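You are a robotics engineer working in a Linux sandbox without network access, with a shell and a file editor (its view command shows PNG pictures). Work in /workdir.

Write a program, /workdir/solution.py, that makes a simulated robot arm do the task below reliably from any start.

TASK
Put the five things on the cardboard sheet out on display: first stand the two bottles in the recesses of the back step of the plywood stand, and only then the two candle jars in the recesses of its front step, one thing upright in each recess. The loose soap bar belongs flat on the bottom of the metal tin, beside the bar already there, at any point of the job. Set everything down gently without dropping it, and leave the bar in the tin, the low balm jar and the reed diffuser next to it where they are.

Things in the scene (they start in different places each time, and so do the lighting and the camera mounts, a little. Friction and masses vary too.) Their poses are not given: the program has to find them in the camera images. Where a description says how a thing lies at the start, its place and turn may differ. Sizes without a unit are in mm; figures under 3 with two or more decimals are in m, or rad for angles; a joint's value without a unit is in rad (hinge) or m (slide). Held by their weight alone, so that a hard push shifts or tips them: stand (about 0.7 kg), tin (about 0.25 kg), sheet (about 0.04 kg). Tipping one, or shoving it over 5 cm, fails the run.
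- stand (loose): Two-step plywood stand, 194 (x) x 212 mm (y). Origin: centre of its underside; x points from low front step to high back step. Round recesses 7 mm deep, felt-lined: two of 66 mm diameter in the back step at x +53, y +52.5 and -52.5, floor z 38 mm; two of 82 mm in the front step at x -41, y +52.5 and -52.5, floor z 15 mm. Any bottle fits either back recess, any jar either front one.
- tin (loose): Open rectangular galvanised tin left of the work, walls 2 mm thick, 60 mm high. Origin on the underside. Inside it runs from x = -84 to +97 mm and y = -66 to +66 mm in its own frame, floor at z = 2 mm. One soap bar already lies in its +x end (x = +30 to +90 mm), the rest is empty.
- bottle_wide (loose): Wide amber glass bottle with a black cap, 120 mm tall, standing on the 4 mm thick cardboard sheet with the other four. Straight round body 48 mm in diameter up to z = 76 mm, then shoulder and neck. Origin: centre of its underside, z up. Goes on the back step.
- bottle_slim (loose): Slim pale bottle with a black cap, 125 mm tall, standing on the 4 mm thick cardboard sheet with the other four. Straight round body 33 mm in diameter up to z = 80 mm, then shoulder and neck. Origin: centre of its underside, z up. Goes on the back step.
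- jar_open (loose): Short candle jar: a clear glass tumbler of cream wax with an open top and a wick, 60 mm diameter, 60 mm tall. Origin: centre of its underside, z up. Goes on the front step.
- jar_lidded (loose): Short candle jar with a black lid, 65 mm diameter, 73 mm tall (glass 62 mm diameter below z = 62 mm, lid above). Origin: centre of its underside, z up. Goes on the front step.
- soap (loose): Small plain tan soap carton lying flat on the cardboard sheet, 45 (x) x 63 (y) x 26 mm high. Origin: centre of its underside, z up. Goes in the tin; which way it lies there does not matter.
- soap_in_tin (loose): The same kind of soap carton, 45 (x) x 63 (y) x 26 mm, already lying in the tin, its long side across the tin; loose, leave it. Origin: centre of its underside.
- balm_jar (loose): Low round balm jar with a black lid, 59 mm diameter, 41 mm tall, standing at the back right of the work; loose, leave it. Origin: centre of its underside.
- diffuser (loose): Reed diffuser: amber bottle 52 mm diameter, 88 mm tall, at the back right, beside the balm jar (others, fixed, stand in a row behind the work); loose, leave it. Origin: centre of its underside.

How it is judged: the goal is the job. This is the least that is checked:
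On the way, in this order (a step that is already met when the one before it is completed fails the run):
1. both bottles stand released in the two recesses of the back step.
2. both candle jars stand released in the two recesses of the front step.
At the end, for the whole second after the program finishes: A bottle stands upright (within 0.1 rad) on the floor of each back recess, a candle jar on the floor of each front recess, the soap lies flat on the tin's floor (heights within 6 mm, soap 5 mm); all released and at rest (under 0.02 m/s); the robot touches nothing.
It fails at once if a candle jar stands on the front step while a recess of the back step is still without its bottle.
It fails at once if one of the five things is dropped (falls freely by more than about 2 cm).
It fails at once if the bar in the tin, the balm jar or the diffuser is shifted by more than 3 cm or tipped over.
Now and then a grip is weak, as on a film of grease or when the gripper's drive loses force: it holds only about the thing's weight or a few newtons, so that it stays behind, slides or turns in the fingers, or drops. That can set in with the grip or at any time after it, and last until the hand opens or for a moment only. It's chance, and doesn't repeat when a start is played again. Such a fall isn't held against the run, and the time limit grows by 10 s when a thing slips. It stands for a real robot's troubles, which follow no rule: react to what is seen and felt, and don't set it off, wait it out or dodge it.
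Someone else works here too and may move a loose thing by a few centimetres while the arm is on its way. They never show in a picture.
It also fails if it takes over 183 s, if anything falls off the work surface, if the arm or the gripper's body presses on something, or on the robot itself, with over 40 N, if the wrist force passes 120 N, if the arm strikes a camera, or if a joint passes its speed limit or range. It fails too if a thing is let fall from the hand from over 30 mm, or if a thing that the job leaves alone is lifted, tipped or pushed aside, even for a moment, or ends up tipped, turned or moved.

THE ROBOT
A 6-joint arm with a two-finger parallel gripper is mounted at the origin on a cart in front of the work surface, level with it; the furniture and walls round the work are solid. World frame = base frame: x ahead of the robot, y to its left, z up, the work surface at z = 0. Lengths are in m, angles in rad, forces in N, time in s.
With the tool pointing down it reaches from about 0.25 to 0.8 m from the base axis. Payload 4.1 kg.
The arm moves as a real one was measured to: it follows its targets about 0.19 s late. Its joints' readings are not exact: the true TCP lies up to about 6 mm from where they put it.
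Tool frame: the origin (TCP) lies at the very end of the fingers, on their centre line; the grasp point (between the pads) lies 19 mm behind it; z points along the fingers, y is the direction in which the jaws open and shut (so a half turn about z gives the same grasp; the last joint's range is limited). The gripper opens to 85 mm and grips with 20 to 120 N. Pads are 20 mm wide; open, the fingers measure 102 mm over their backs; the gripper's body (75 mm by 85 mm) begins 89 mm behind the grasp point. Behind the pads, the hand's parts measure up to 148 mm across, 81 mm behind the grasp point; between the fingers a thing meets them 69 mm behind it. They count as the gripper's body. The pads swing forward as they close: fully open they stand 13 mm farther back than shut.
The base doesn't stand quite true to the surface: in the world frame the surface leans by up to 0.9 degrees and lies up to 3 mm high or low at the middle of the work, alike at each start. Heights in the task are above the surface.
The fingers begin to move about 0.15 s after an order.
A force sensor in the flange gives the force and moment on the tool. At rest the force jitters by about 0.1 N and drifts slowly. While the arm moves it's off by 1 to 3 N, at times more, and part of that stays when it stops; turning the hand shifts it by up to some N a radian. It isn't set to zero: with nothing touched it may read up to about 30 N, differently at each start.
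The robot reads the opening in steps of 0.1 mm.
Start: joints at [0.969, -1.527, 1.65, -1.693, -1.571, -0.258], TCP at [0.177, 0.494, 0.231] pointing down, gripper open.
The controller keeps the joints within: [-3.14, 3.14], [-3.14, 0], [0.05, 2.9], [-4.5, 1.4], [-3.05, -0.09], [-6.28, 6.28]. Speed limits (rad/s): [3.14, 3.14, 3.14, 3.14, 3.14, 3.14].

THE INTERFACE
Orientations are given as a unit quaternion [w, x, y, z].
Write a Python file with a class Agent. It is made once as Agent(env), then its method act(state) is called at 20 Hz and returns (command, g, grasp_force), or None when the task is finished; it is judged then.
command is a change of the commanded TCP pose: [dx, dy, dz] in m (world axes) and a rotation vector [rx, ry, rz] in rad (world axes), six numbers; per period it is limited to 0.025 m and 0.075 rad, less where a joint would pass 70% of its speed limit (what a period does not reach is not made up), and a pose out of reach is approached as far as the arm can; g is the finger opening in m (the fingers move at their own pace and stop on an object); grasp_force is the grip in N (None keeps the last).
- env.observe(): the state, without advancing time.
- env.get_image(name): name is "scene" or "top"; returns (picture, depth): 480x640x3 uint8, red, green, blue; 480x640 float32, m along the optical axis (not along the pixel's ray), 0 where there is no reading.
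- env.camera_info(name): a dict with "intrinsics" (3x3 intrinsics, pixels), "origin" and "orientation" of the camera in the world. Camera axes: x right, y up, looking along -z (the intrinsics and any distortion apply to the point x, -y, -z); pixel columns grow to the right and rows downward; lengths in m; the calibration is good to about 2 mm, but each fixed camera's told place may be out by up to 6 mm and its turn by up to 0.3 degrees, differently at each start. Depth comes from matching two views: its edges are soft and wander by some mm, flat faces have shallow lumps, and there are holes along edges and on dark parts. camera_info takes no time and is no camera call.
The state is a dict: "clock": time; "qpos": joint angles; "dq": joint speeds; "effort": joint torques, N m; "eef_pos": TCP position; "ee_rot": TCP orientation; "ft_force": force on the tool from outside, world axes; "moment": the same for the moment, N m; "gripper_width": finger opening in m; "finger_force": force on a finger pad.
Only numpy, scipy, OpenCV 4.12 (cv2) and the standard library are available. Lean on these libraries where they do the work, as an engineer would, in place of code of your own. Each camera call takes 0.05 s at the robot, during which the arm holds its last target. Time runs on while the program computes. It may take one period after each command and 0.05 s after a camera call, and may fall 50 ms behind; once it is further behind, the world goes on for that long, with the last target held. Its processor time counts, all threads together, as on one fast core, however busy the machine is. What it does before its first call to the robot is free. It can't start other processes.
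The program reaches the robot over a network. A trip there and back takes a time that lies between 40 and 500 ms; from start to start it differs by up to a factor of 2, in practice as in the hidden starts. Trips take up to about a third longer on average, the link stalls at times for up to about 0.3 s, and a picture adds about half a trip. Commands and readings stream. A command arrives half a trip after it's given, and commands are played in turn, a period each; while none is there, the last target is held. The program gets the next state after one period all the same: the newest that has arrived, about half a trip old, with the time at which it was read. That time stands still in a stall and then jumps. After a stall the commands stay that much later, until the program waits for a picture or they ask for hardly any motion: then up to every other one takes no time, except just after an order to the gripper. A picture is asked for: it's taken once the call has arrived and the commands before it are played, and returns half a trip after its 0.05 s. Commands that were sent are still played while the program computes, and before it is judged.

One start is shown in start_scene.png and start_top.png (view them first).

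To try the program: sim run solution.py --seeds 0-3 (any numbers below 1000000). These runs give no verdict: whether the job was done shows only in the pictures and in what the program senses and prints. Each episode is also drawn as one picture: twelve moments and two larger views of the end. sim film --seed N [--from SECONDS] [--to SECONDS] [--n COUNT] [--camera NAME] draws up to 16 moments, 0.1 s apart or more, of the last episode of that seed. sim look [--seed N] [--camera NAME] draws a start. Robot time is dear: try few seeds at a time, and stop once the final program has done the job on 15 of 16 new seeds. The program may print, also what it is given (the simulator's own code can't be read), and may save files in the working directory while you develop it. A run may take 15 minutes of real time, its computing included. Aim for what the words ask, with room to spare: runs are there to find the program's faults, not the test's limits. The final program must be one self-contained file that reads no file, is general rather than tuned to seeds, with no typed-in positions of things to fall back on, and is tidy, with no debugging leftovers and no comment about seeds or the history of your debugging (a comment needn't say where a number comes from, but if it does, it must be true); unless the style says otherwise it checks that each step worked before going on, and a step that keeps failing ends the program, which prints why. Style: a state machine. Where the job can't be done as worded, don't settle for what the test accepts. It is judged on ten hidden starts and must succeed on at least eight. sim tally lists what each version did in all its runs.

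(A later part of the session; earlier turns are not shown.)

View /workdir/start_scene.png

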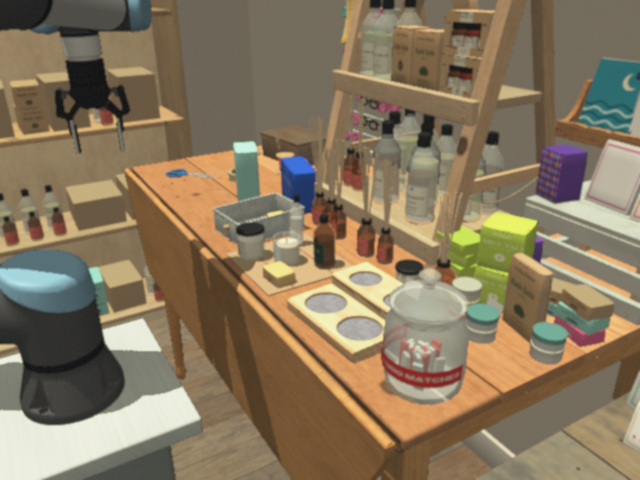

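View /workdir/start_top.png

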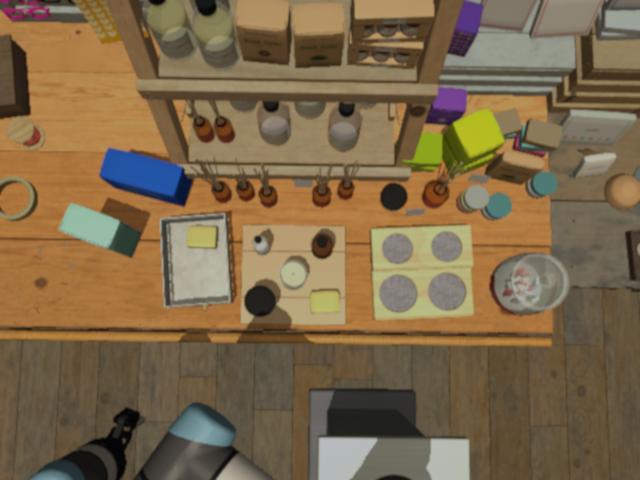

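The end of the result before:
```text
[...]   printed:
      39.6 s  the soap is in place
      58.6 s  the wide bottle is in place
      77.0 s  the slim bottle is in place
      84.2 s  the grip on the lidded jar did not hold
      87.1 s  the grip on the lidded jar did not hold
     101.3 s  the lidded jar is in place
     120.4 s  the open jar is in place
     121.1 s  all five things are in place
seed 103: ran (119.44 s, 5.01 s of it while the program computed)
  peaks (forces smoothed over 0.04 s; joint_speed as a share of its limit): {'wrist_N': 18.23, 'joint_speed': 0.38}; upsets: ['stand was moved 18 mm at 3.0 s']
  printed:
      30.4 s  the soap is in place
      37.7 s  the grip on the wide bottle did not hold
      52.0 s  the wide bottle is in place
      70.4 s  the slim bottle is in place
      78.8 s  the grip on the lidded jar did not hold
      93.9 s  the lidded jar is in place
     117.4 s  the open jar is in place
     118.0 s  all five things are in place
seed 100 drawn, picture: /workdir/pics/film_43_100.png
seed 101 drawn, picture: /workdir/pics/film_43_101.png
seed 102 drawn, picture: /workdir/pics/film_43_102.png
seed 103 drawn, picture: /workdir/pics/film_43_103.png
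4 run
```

```bash
cd /workdir && md5sum solution.py && wc -l solution.py && sim run solution.py --seeds 104-107 2>&1 | tail -120
```

View /workdir/pics/film_43_102.png

```text
749fdf6428e0f4a3c4f19a90c413175f  solution.py
1414 solution.py
seed 104: ran (109.7 s, 5.03 s of it while the program computed)
  peaks (forces smoothed over 0.04 s; joint_speed as a share of its limit): {'wrist_N': 17.36, 'joint_speed': 0.44}
  printed:
      34.5 s  the soap is in place
      52.9 s  the slim bottle is in place
      71.6 s  the wide bottle is in place
      89.6 s  the lidded jar is in place
     107.6 s  the open jar is in place
     108.2 s  all five things are in place
seed 105: ran (103.15 s, 5.17 s of it while the program computed)
  peaks (forces smoothed over 0.04 s; joint_speed as a share of its limit): {'wrist_N': 29.09, 'joint_speed': 0.46}; upsets: ['stand was moved 29 mm at 4.9 s']
  printed:
      29.2 s  the soap is in place
      46.3 s  the wide bottle is in place
      62.8 s  the slim bottle is in place
      83.9 s  the open jar is in place
     101.2 s  the lidded jar is in place
     101.7 s  all five things are in place
seed 106: ran (105.48 s, 4.83 s of it while the program computed)
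  peaks (forces smoothed over 0.04 s; joint_speed as a share of its limit): {'wrist_N': 14.53, 'joint_speed': 0.4}
  printed:
      33.8 s  the soap is in place
      51.8 s  the wide bottle is in place
      69.6 s  the slim bottle is in place
      87.2 s  the lidded jar is in place
     103.5 s  the open jar is in place
     104.1 s  all five things are in place
seed 107: ran (106.52 s, 5.28 s of it while the program computed)
  peaks (forces smoothed over 0.04 s; joint_speed as a share of its limit): {'wrist_N': 16.51, 'joint_speed': 0.38}
  printed:
      32.6 s  the soap is in place
      50.2 s  the wide bottle is in place
      68.4 s  the slim bottle is in place
      86.4 s  the lidded jar is in place
     104.6 s  the open jar is in place
     105.1 s  all five things are in place
seed 104 drawn, picture: /workdir/pics/film_47_104.png
seed 105 drawn, picture: /workdir/pics/film_47_105.png
seed 106 drawn, picture: /workdir/pics/film_47_106.png
seed 107 drawn, picture: /workdir/pics/film_47_107.png
4 run
```

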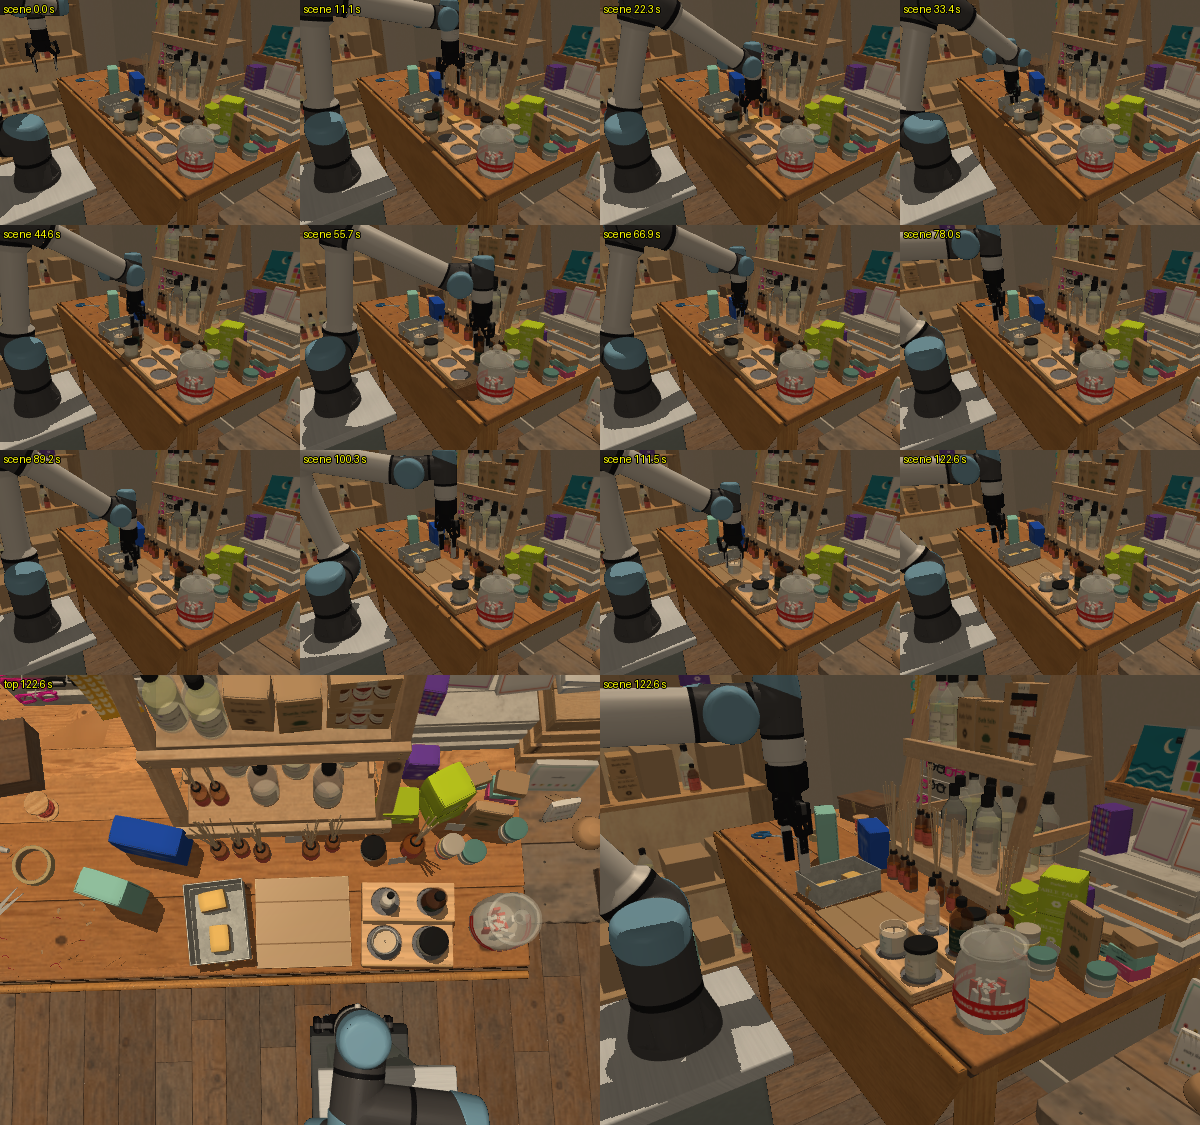

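```bash
cd /workdir && sim run solution.py --seeds 108-111 2>&1 | tail -120
```

View /workdir/pics/film_47_105.png

```text
seed 108: ran (109.12 s, 5.33 s of it while the program computed)
  peaks (forces smoothed over 0.04 s; joint_speed as a share of its limit): {'wrist_N': 17.0, 'joint_speed': 0.42}; upsets: ['stand was moved 27 mm at 4.9 s']
  printed:
      34.1 s  the soap is in place
      52.3 s  the slim bottle is in place
      69.9 s  the wide bottle is in place
      89.1 s  the lidded jar is in place
     107.0 s  the open jar is in place
     107.7 s  all five things are in place
seed 109: ran (118.36 s, 5.22 s of it while the program computed)
  peaks (forces smoothed over 0.04 s; joint_speed as a share of its limit): {'wrist_N': 17.33, 'joint_speed': 0.42}
  printed:
      34.8 s  the soap is in place
      54.5 s  the wide bottle is in place
      62.5 s  the grip on the slim bottle did not hold
      78.4 s  the slim bottle is in place
      97.5 s  the lidded jar is in place
     116.3 s  the open jar is in place
     116.9 s  all five things are in place
seed 110: ran (117.14 s, 5.81 s of it while the program computed)
  peaks (forces smoothed over 0.04 s; joint_speed as a share of its limit): {'wrist_N': 16.98, 'joint_speed': 0.37}
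  printed:
      35.3 s  the soap is in place
      52.5 s  the grip on the slim bottle has gone weak
      56.5 s  the slim bottle is in place
      77.8 s  the wide bottle is in place
      95.4 s  the open jar is in place
     115.1 s  the lidded jar is in place
     115.7 s  all five things are in place
seed 111: ran (112.71 s, 5.22 s of it while the program computed)
  peaks (forces smoothed over 0.04 s; joint_speed as a share of its limit): {'wrist_N': 16.86, 'joint_speed': 0.32}
  printed:
      32.3 s  the soap is in place
      50.2 s  the wide bottle is in place
      57.0 s  the grip on the slim bottle did not hold
      70.8 s  the slim bottle is in place
      77.9 s  the grip on the lidded jar did not hold
      92.2 s  the lidded jar is in place
     110.7 s  the open jar is in place
     111.3 s  all five things are in place
seed 108 drawn, picture: /workdir/pics/film_51_108.png
seed 109 drawn, picture: /workdir/pics/film_51_109.png
seed 110 drawn, picture: /workdir/pics/film_51_110.png
seed 111 drawn, picture: /workdir/pics/film_51_111.png
4 run
```

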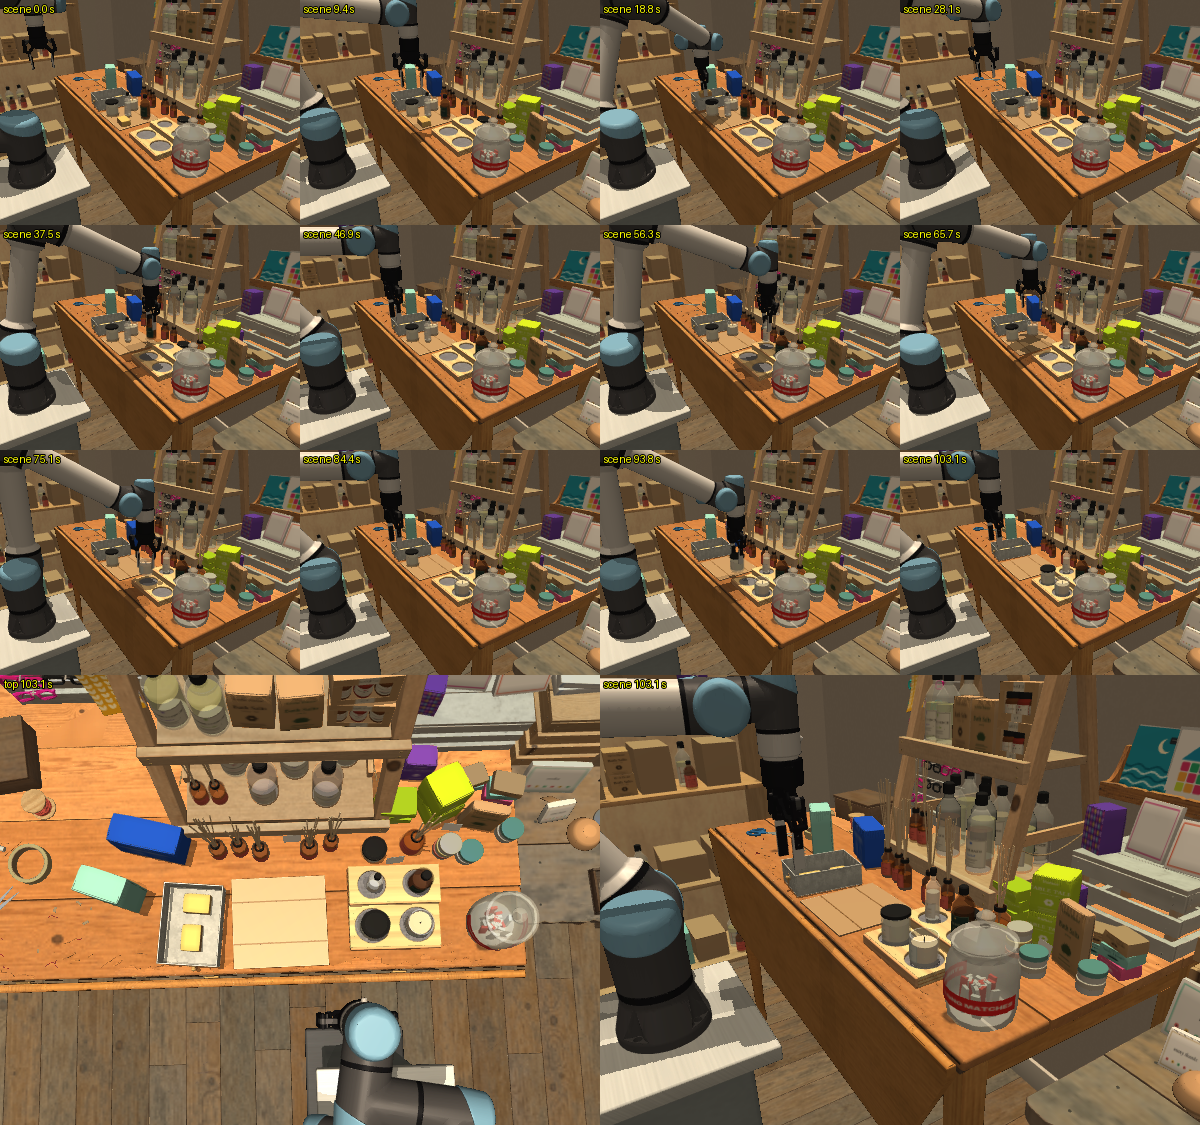

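```bash
cd /workdir && sim film --seed 105 --from 64 --to 82 --n 16 --camera scene; sim run solution.py --seeds 112-115 2>&1 | tail -120
```

```text
picture: /workdir/pics/part_3_105.png
seed 112: ran (106.51 s, 5.07 s of it while the program computed)
  peaks (forces smoothed over 0.04 s; joint_speed as a share of its limit): {'wrist_N': 15.78, 'joint_speed': 0.45}
  printed:
      33.6 s  the soap is in place
      52.6 s  the wide bottle is in place
      70.0 s  the slim bottle is in place
      88.2 s  the open jar is in place
     104.5 s  the lidded jar is in place
     105.1 s  all five things are in place
seed 113: ran (104.69 s, 4.84 s of it while the program computed)
  peaks (forces smoothed over 0.04 s; joint_speed as a share of its limit): {'wrist_N': 16.13, 'joint_speed': 0.34}
  printed:
      31.4 s  the soap is in place
      50.0 s  the wide bottle is in place
      68.1 s  the slim bottle is in place
      85.2 s  the lidded jar is in place
     102.8 s  the open jar is in place
     103.3 s  all five things are in place
seed 114: ran (116.16 s, 4.78 s of it while the program computed)
  peaks (forces smoothed over 0.04 s; joint_speed as a share of its limit): {'wrist_N': 20.77, 'joint_speed': 0.31}
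  printed:
      34.5 s  the soap is in place
      52.8 s  the slim bottle is in place
      71.4 s  the wide bottle is in place
      90.3 s  the lidded jar is in place
      99.7 s  the grip on the open jar did not hold
     114.1 s  the open jar is in place
     114.7 s  all five things are in place
seed 115: ran (107.48 s, 5.02 s of it while the program computed)
  peaks (forces smoothed over 0.04 s; joint_speed as a share of its limit): {'wrist_N': 16.59, 'joint_speed': 0.47}
  printed:
      29.8 s  the soap is in place
      47.2 s  the wide bottle is in place
      65.4 s  the slim bottle is in place
      87.8 s  the open jar is in place
     105.5 s  the lidded jar is in place
     106.1 s  all five things are in place
seed 112 drawn, picture: /workdir/pics/film_55_112.png
seed 113 drawn, picture: /workdir/pics/film_55_113.png
seed 114 drawn, picture: /workdir/pics/film_55_114.png
seed 115 drawn, picture: /workdir/pics/film_55_115.png
4 run
```

```bash
cd /workdir && cat > montage.py <<'E'
import cv2, glob, numpy as np
for name, seeds in (("a", range(100,108)), ("b", range(108,116))):
    tiles=[]
    for s in seeds:
        f=sorted(glob.glob(f"pics/film_*_{s}.png"))[-1]
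        im=cv2.imread(f)
        top=cv2.resize(im[815:995,140:480],None,fx=1.6,fy=1.6,interpolation=cv2.INTER_CUBIC)
        side=cv2.resize(im[835:1015,775:1035],None,fx=1.6,fy=1.6,interpolation=cv2.INTER_CUBIC)
        t=np.hstack([top,side]); cv2.putText(t,str(s),(5,22),0,0.8,(255,255,255),2)
        tiles.append(t)
    cv2.imwrite(f"pics/end_{name}.png",np.vstack([np.hstack(tiles[i:i+2]) for i in range(0,8,2)]))
E
python3 montage.py; md5sum solution.py; sim tally | tail -30
```

View /workdir/pics/part_3_105.png

```text
749fdf6428e0f4a3c4f19a90c413175f  solution.py
version 1, grab.py: 6 runs, on seeds 0-5; peak wrist force 0 N, highest fall 0 mm, largest shift of a thing to be left alone 0 mm
version 2, exp1.py: 1 runs, on seeds 0; peak wrist force 57 N, highest fall 0 mm, largest shift of a thing to be left alone 0 mm
version 3, exp2.py: 6 runs, on seeds 0-5; peak wrist force 15 N, highest fall 0 mm, largest shift of a thing to be left alone 0 mm
version 4, dev.py: 2 runs, on seeds 0-1; peak wrist force 18 N, highest fall 0 mm, largest shift of a thing to be left alone 0 mm
version 5, dev.py: 4 runs, on seeds 0,2-4; peak wrist force 22 N, highest fall 0 mm, largest shift of a thing to be left alone 0 mm
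version 6, dev.py: 3 runs, on seeds 5-7; peak wrist force 96 N, highest fall 57 mm, largest shift of a thing to be left alone 0 mm
version 7, dev.py: 4 runs, on seeds 8-11; peak wrist force 17 N, highest fall 6 mm, largest shift of a thing to be left alone 0 mm
version 8, dev.py: 3 runs, on seeds 9-11; peak wrist force 22 N, highest fall 4 mm, largest shift of a thing to be left alone 0 mm
version 9, dev2.py: 2 runs, on seeds 12-13; peak wrist force 23 N, highest fall 4 mm, largest shift of a thing to be left alone 0 mm
version 10, dev.py: 4 runs, on seeds 14-17; peak wrist force 0 N, highest fall 0 mm, largest shift of a thing to be left alone 0 mm
version 11, dev.py: 4 runs, on seeds 14-17; peak wrist force 18 N, highest fall 0 mm, largest shift of a thing to be left alone 0 mm
version 12, solution.py as it stands: 16 runs, on seeds 100-115; peak wrist force 29 N, highest fall 0 mm, largest shift of a thing to be left alone 0 mm
```

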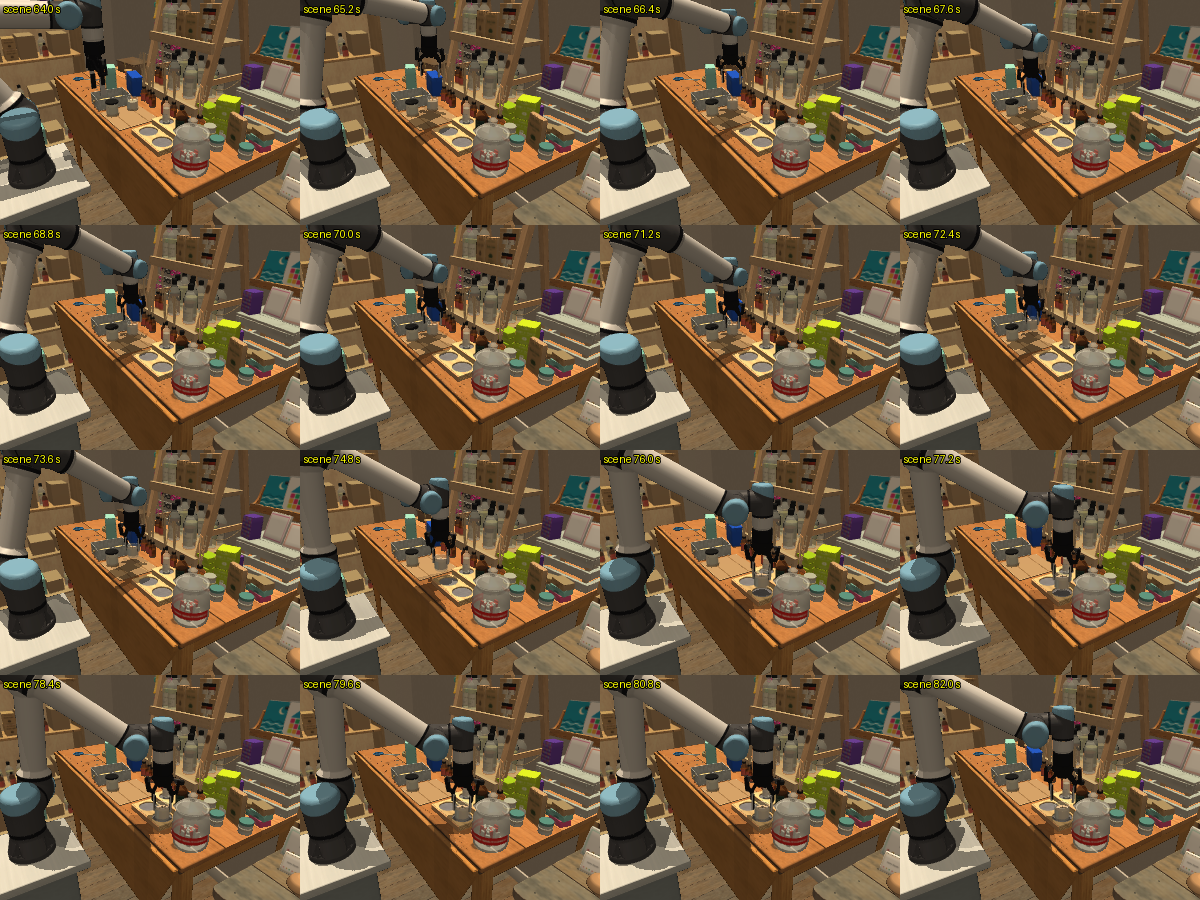

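View /workdir/pics/end_a.png

View /workdir/pics/end_b.png

```bash
cd /workdir && grep -nE "^import|^from|open\(|seed|debug|TODO|np\.save|imwrite" solution.py; python3 -m pyflakes solution.py 2>&1 | head; sed -n 1,40p solution.py
```

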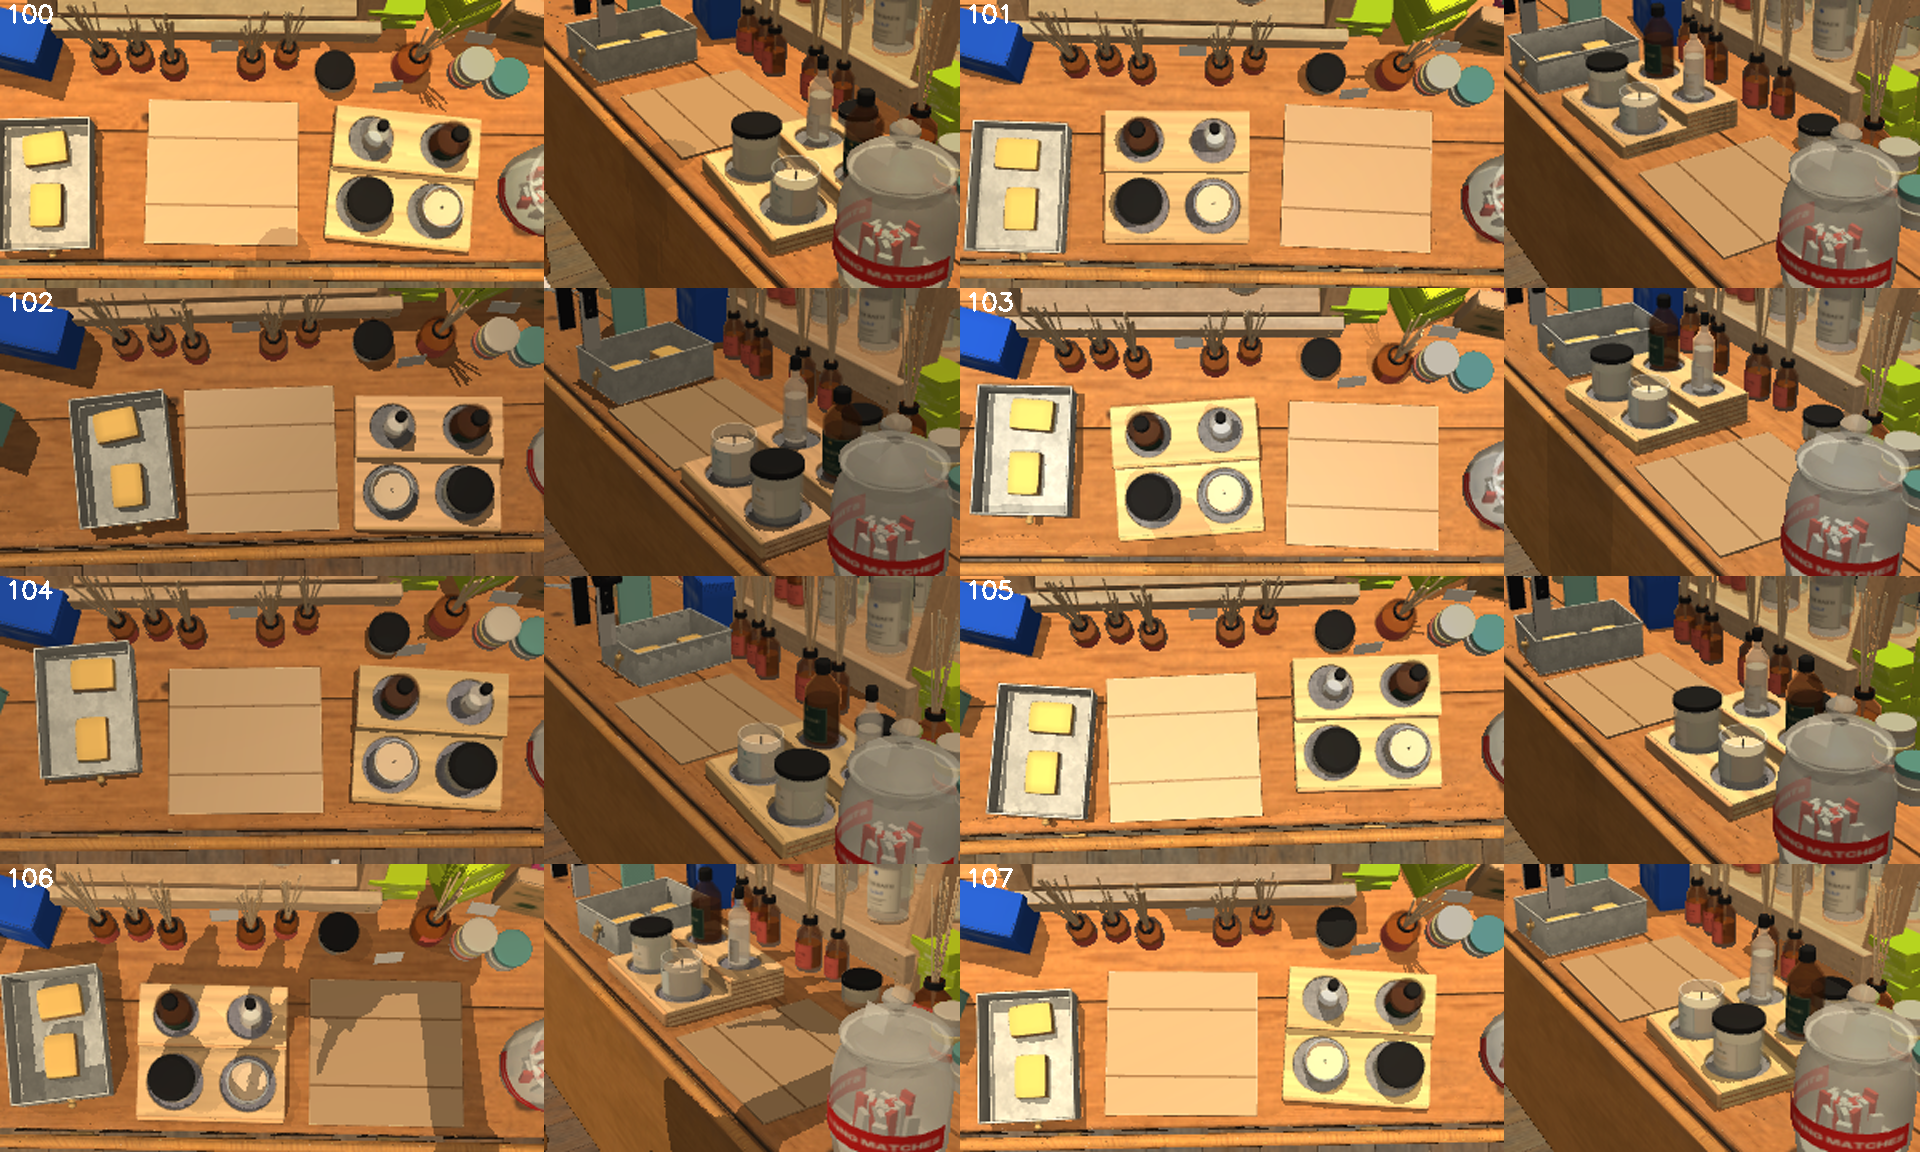

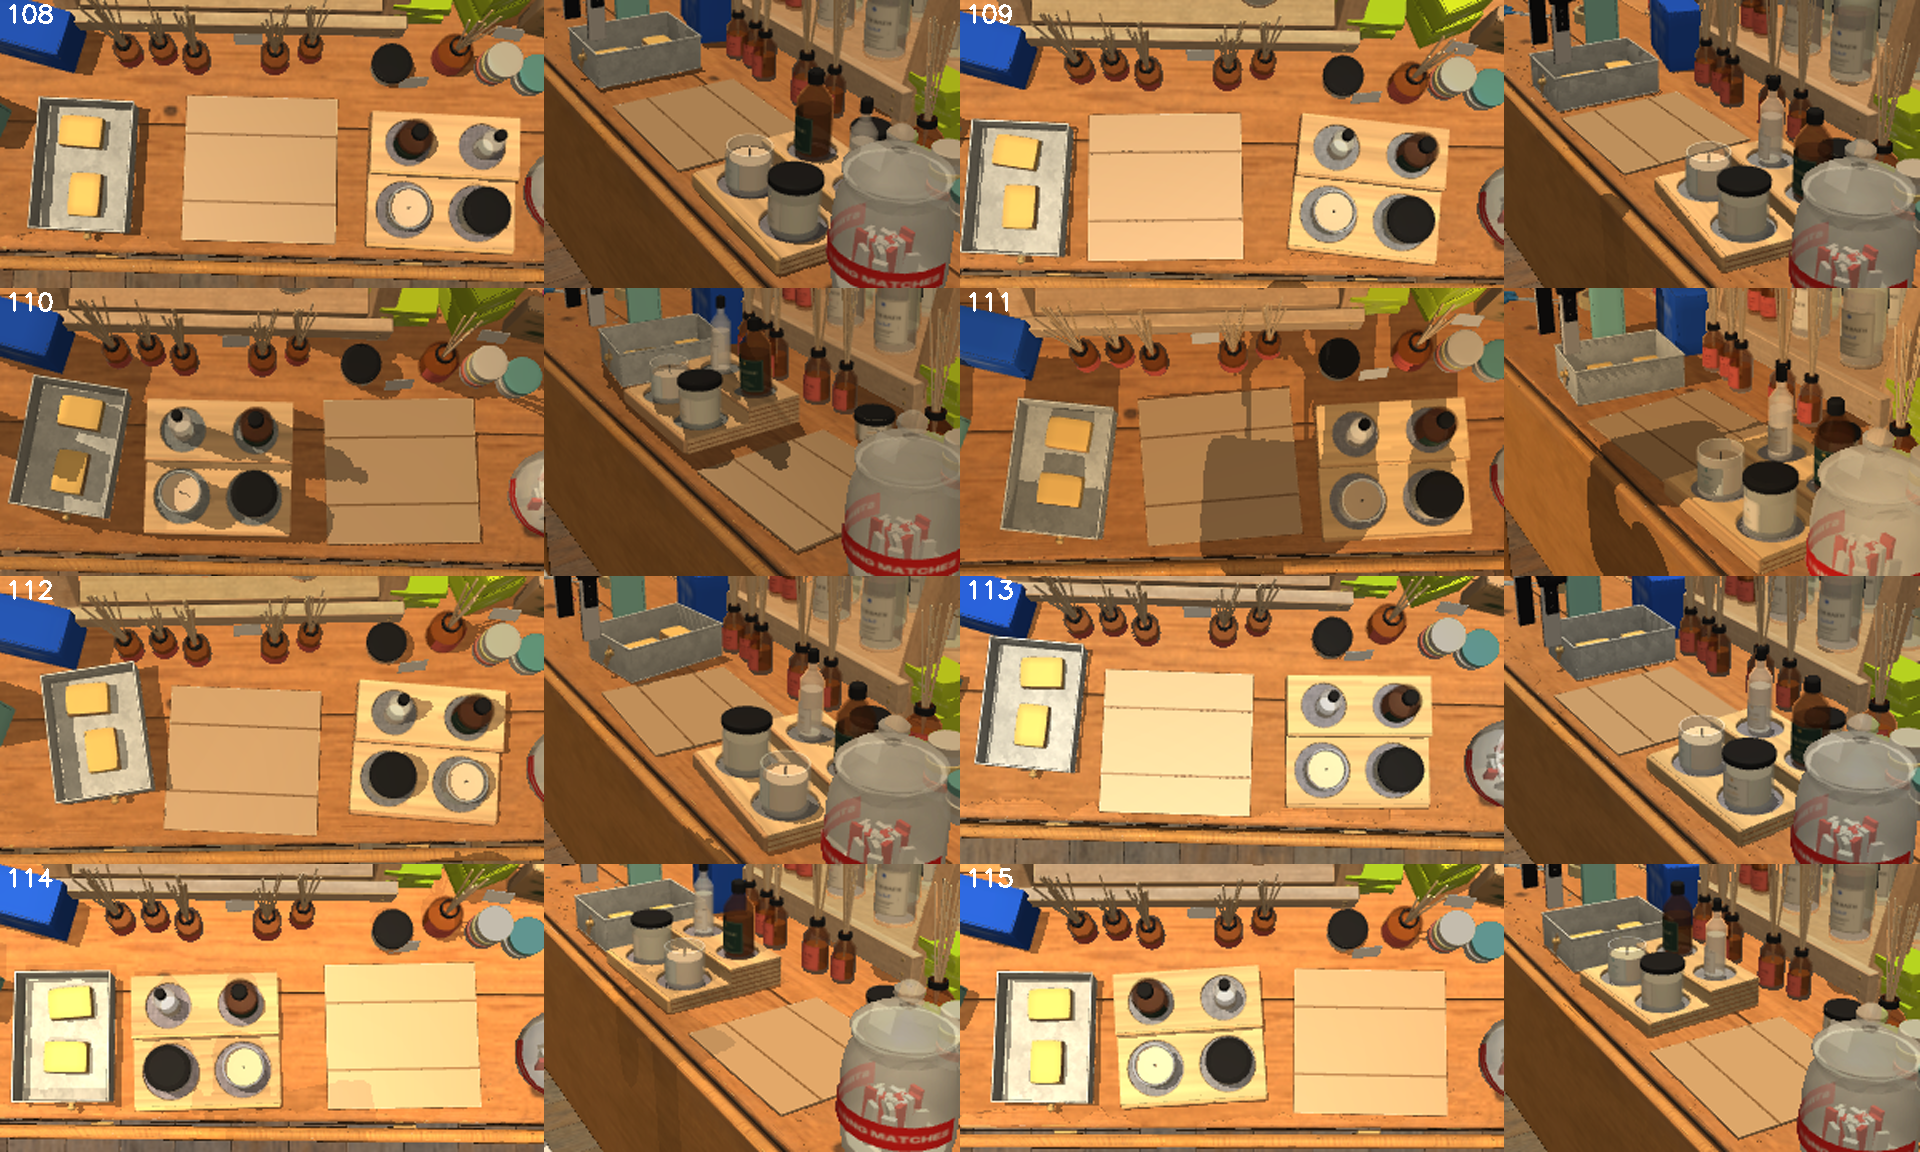

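```text
8:import itertools
9:from collections import Counter, deque
10:from dataclasses import dataclass
11:from enum import Enum, auto
12:from functools import cache, cached_property
13:from typing import Callable
15:import cv2
16:import numpy as np
17:from scipy import ndimage
18:from scipy.spatial.transform import Rotation
"""Put two bottles and two candle jars on the plywood stand, and a soap bar in the tin.

The program is a state machine (class Agent). Things are located by comparing models of
their shapes with the depth pictures, and then to the millimetre by their colour edges.
Poses are 4x4 matrices in the work frame: the top camera's idea of the world, levelled so
that the work surface is z = 0. Lengths are in m, angles in rad, forces in N.
"""
import itertools
from collections import Counter, deque
from dataclasses import dataclass
from enum import Enum, auto
from functools import cache, cached_property
from typing import Callable

import cv2
import numpy as np
from scipy import ndimage
from scipy.spatial.transform import Rotation

PERIOD = 0.05
X_AXIS, Y_AXIS, UP = np.eye(3)

# The strip of table on which the job is laid out, and the part in which a stray is sought.
WORK_AREA = ((0.37, -0.19), (0.615, 0.55))
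TABLE_AREA = ((0.36, -0.35), (0.72, 0.70))
SHEET = 0.004
FOUND = 0.42    # the least agreement with the depth picture at which a body counts as found


# ---------------------------------------------------------------------------- geometry

def turn(rotvec):
    return Rotation.from_rotvec(rotvec).as_matrix()


def from_quaternion(wxyz):
    return Rotation.from_quat(wxyz, scalar_first=True).as_matrix()


def pose_of(rotation, position):
```

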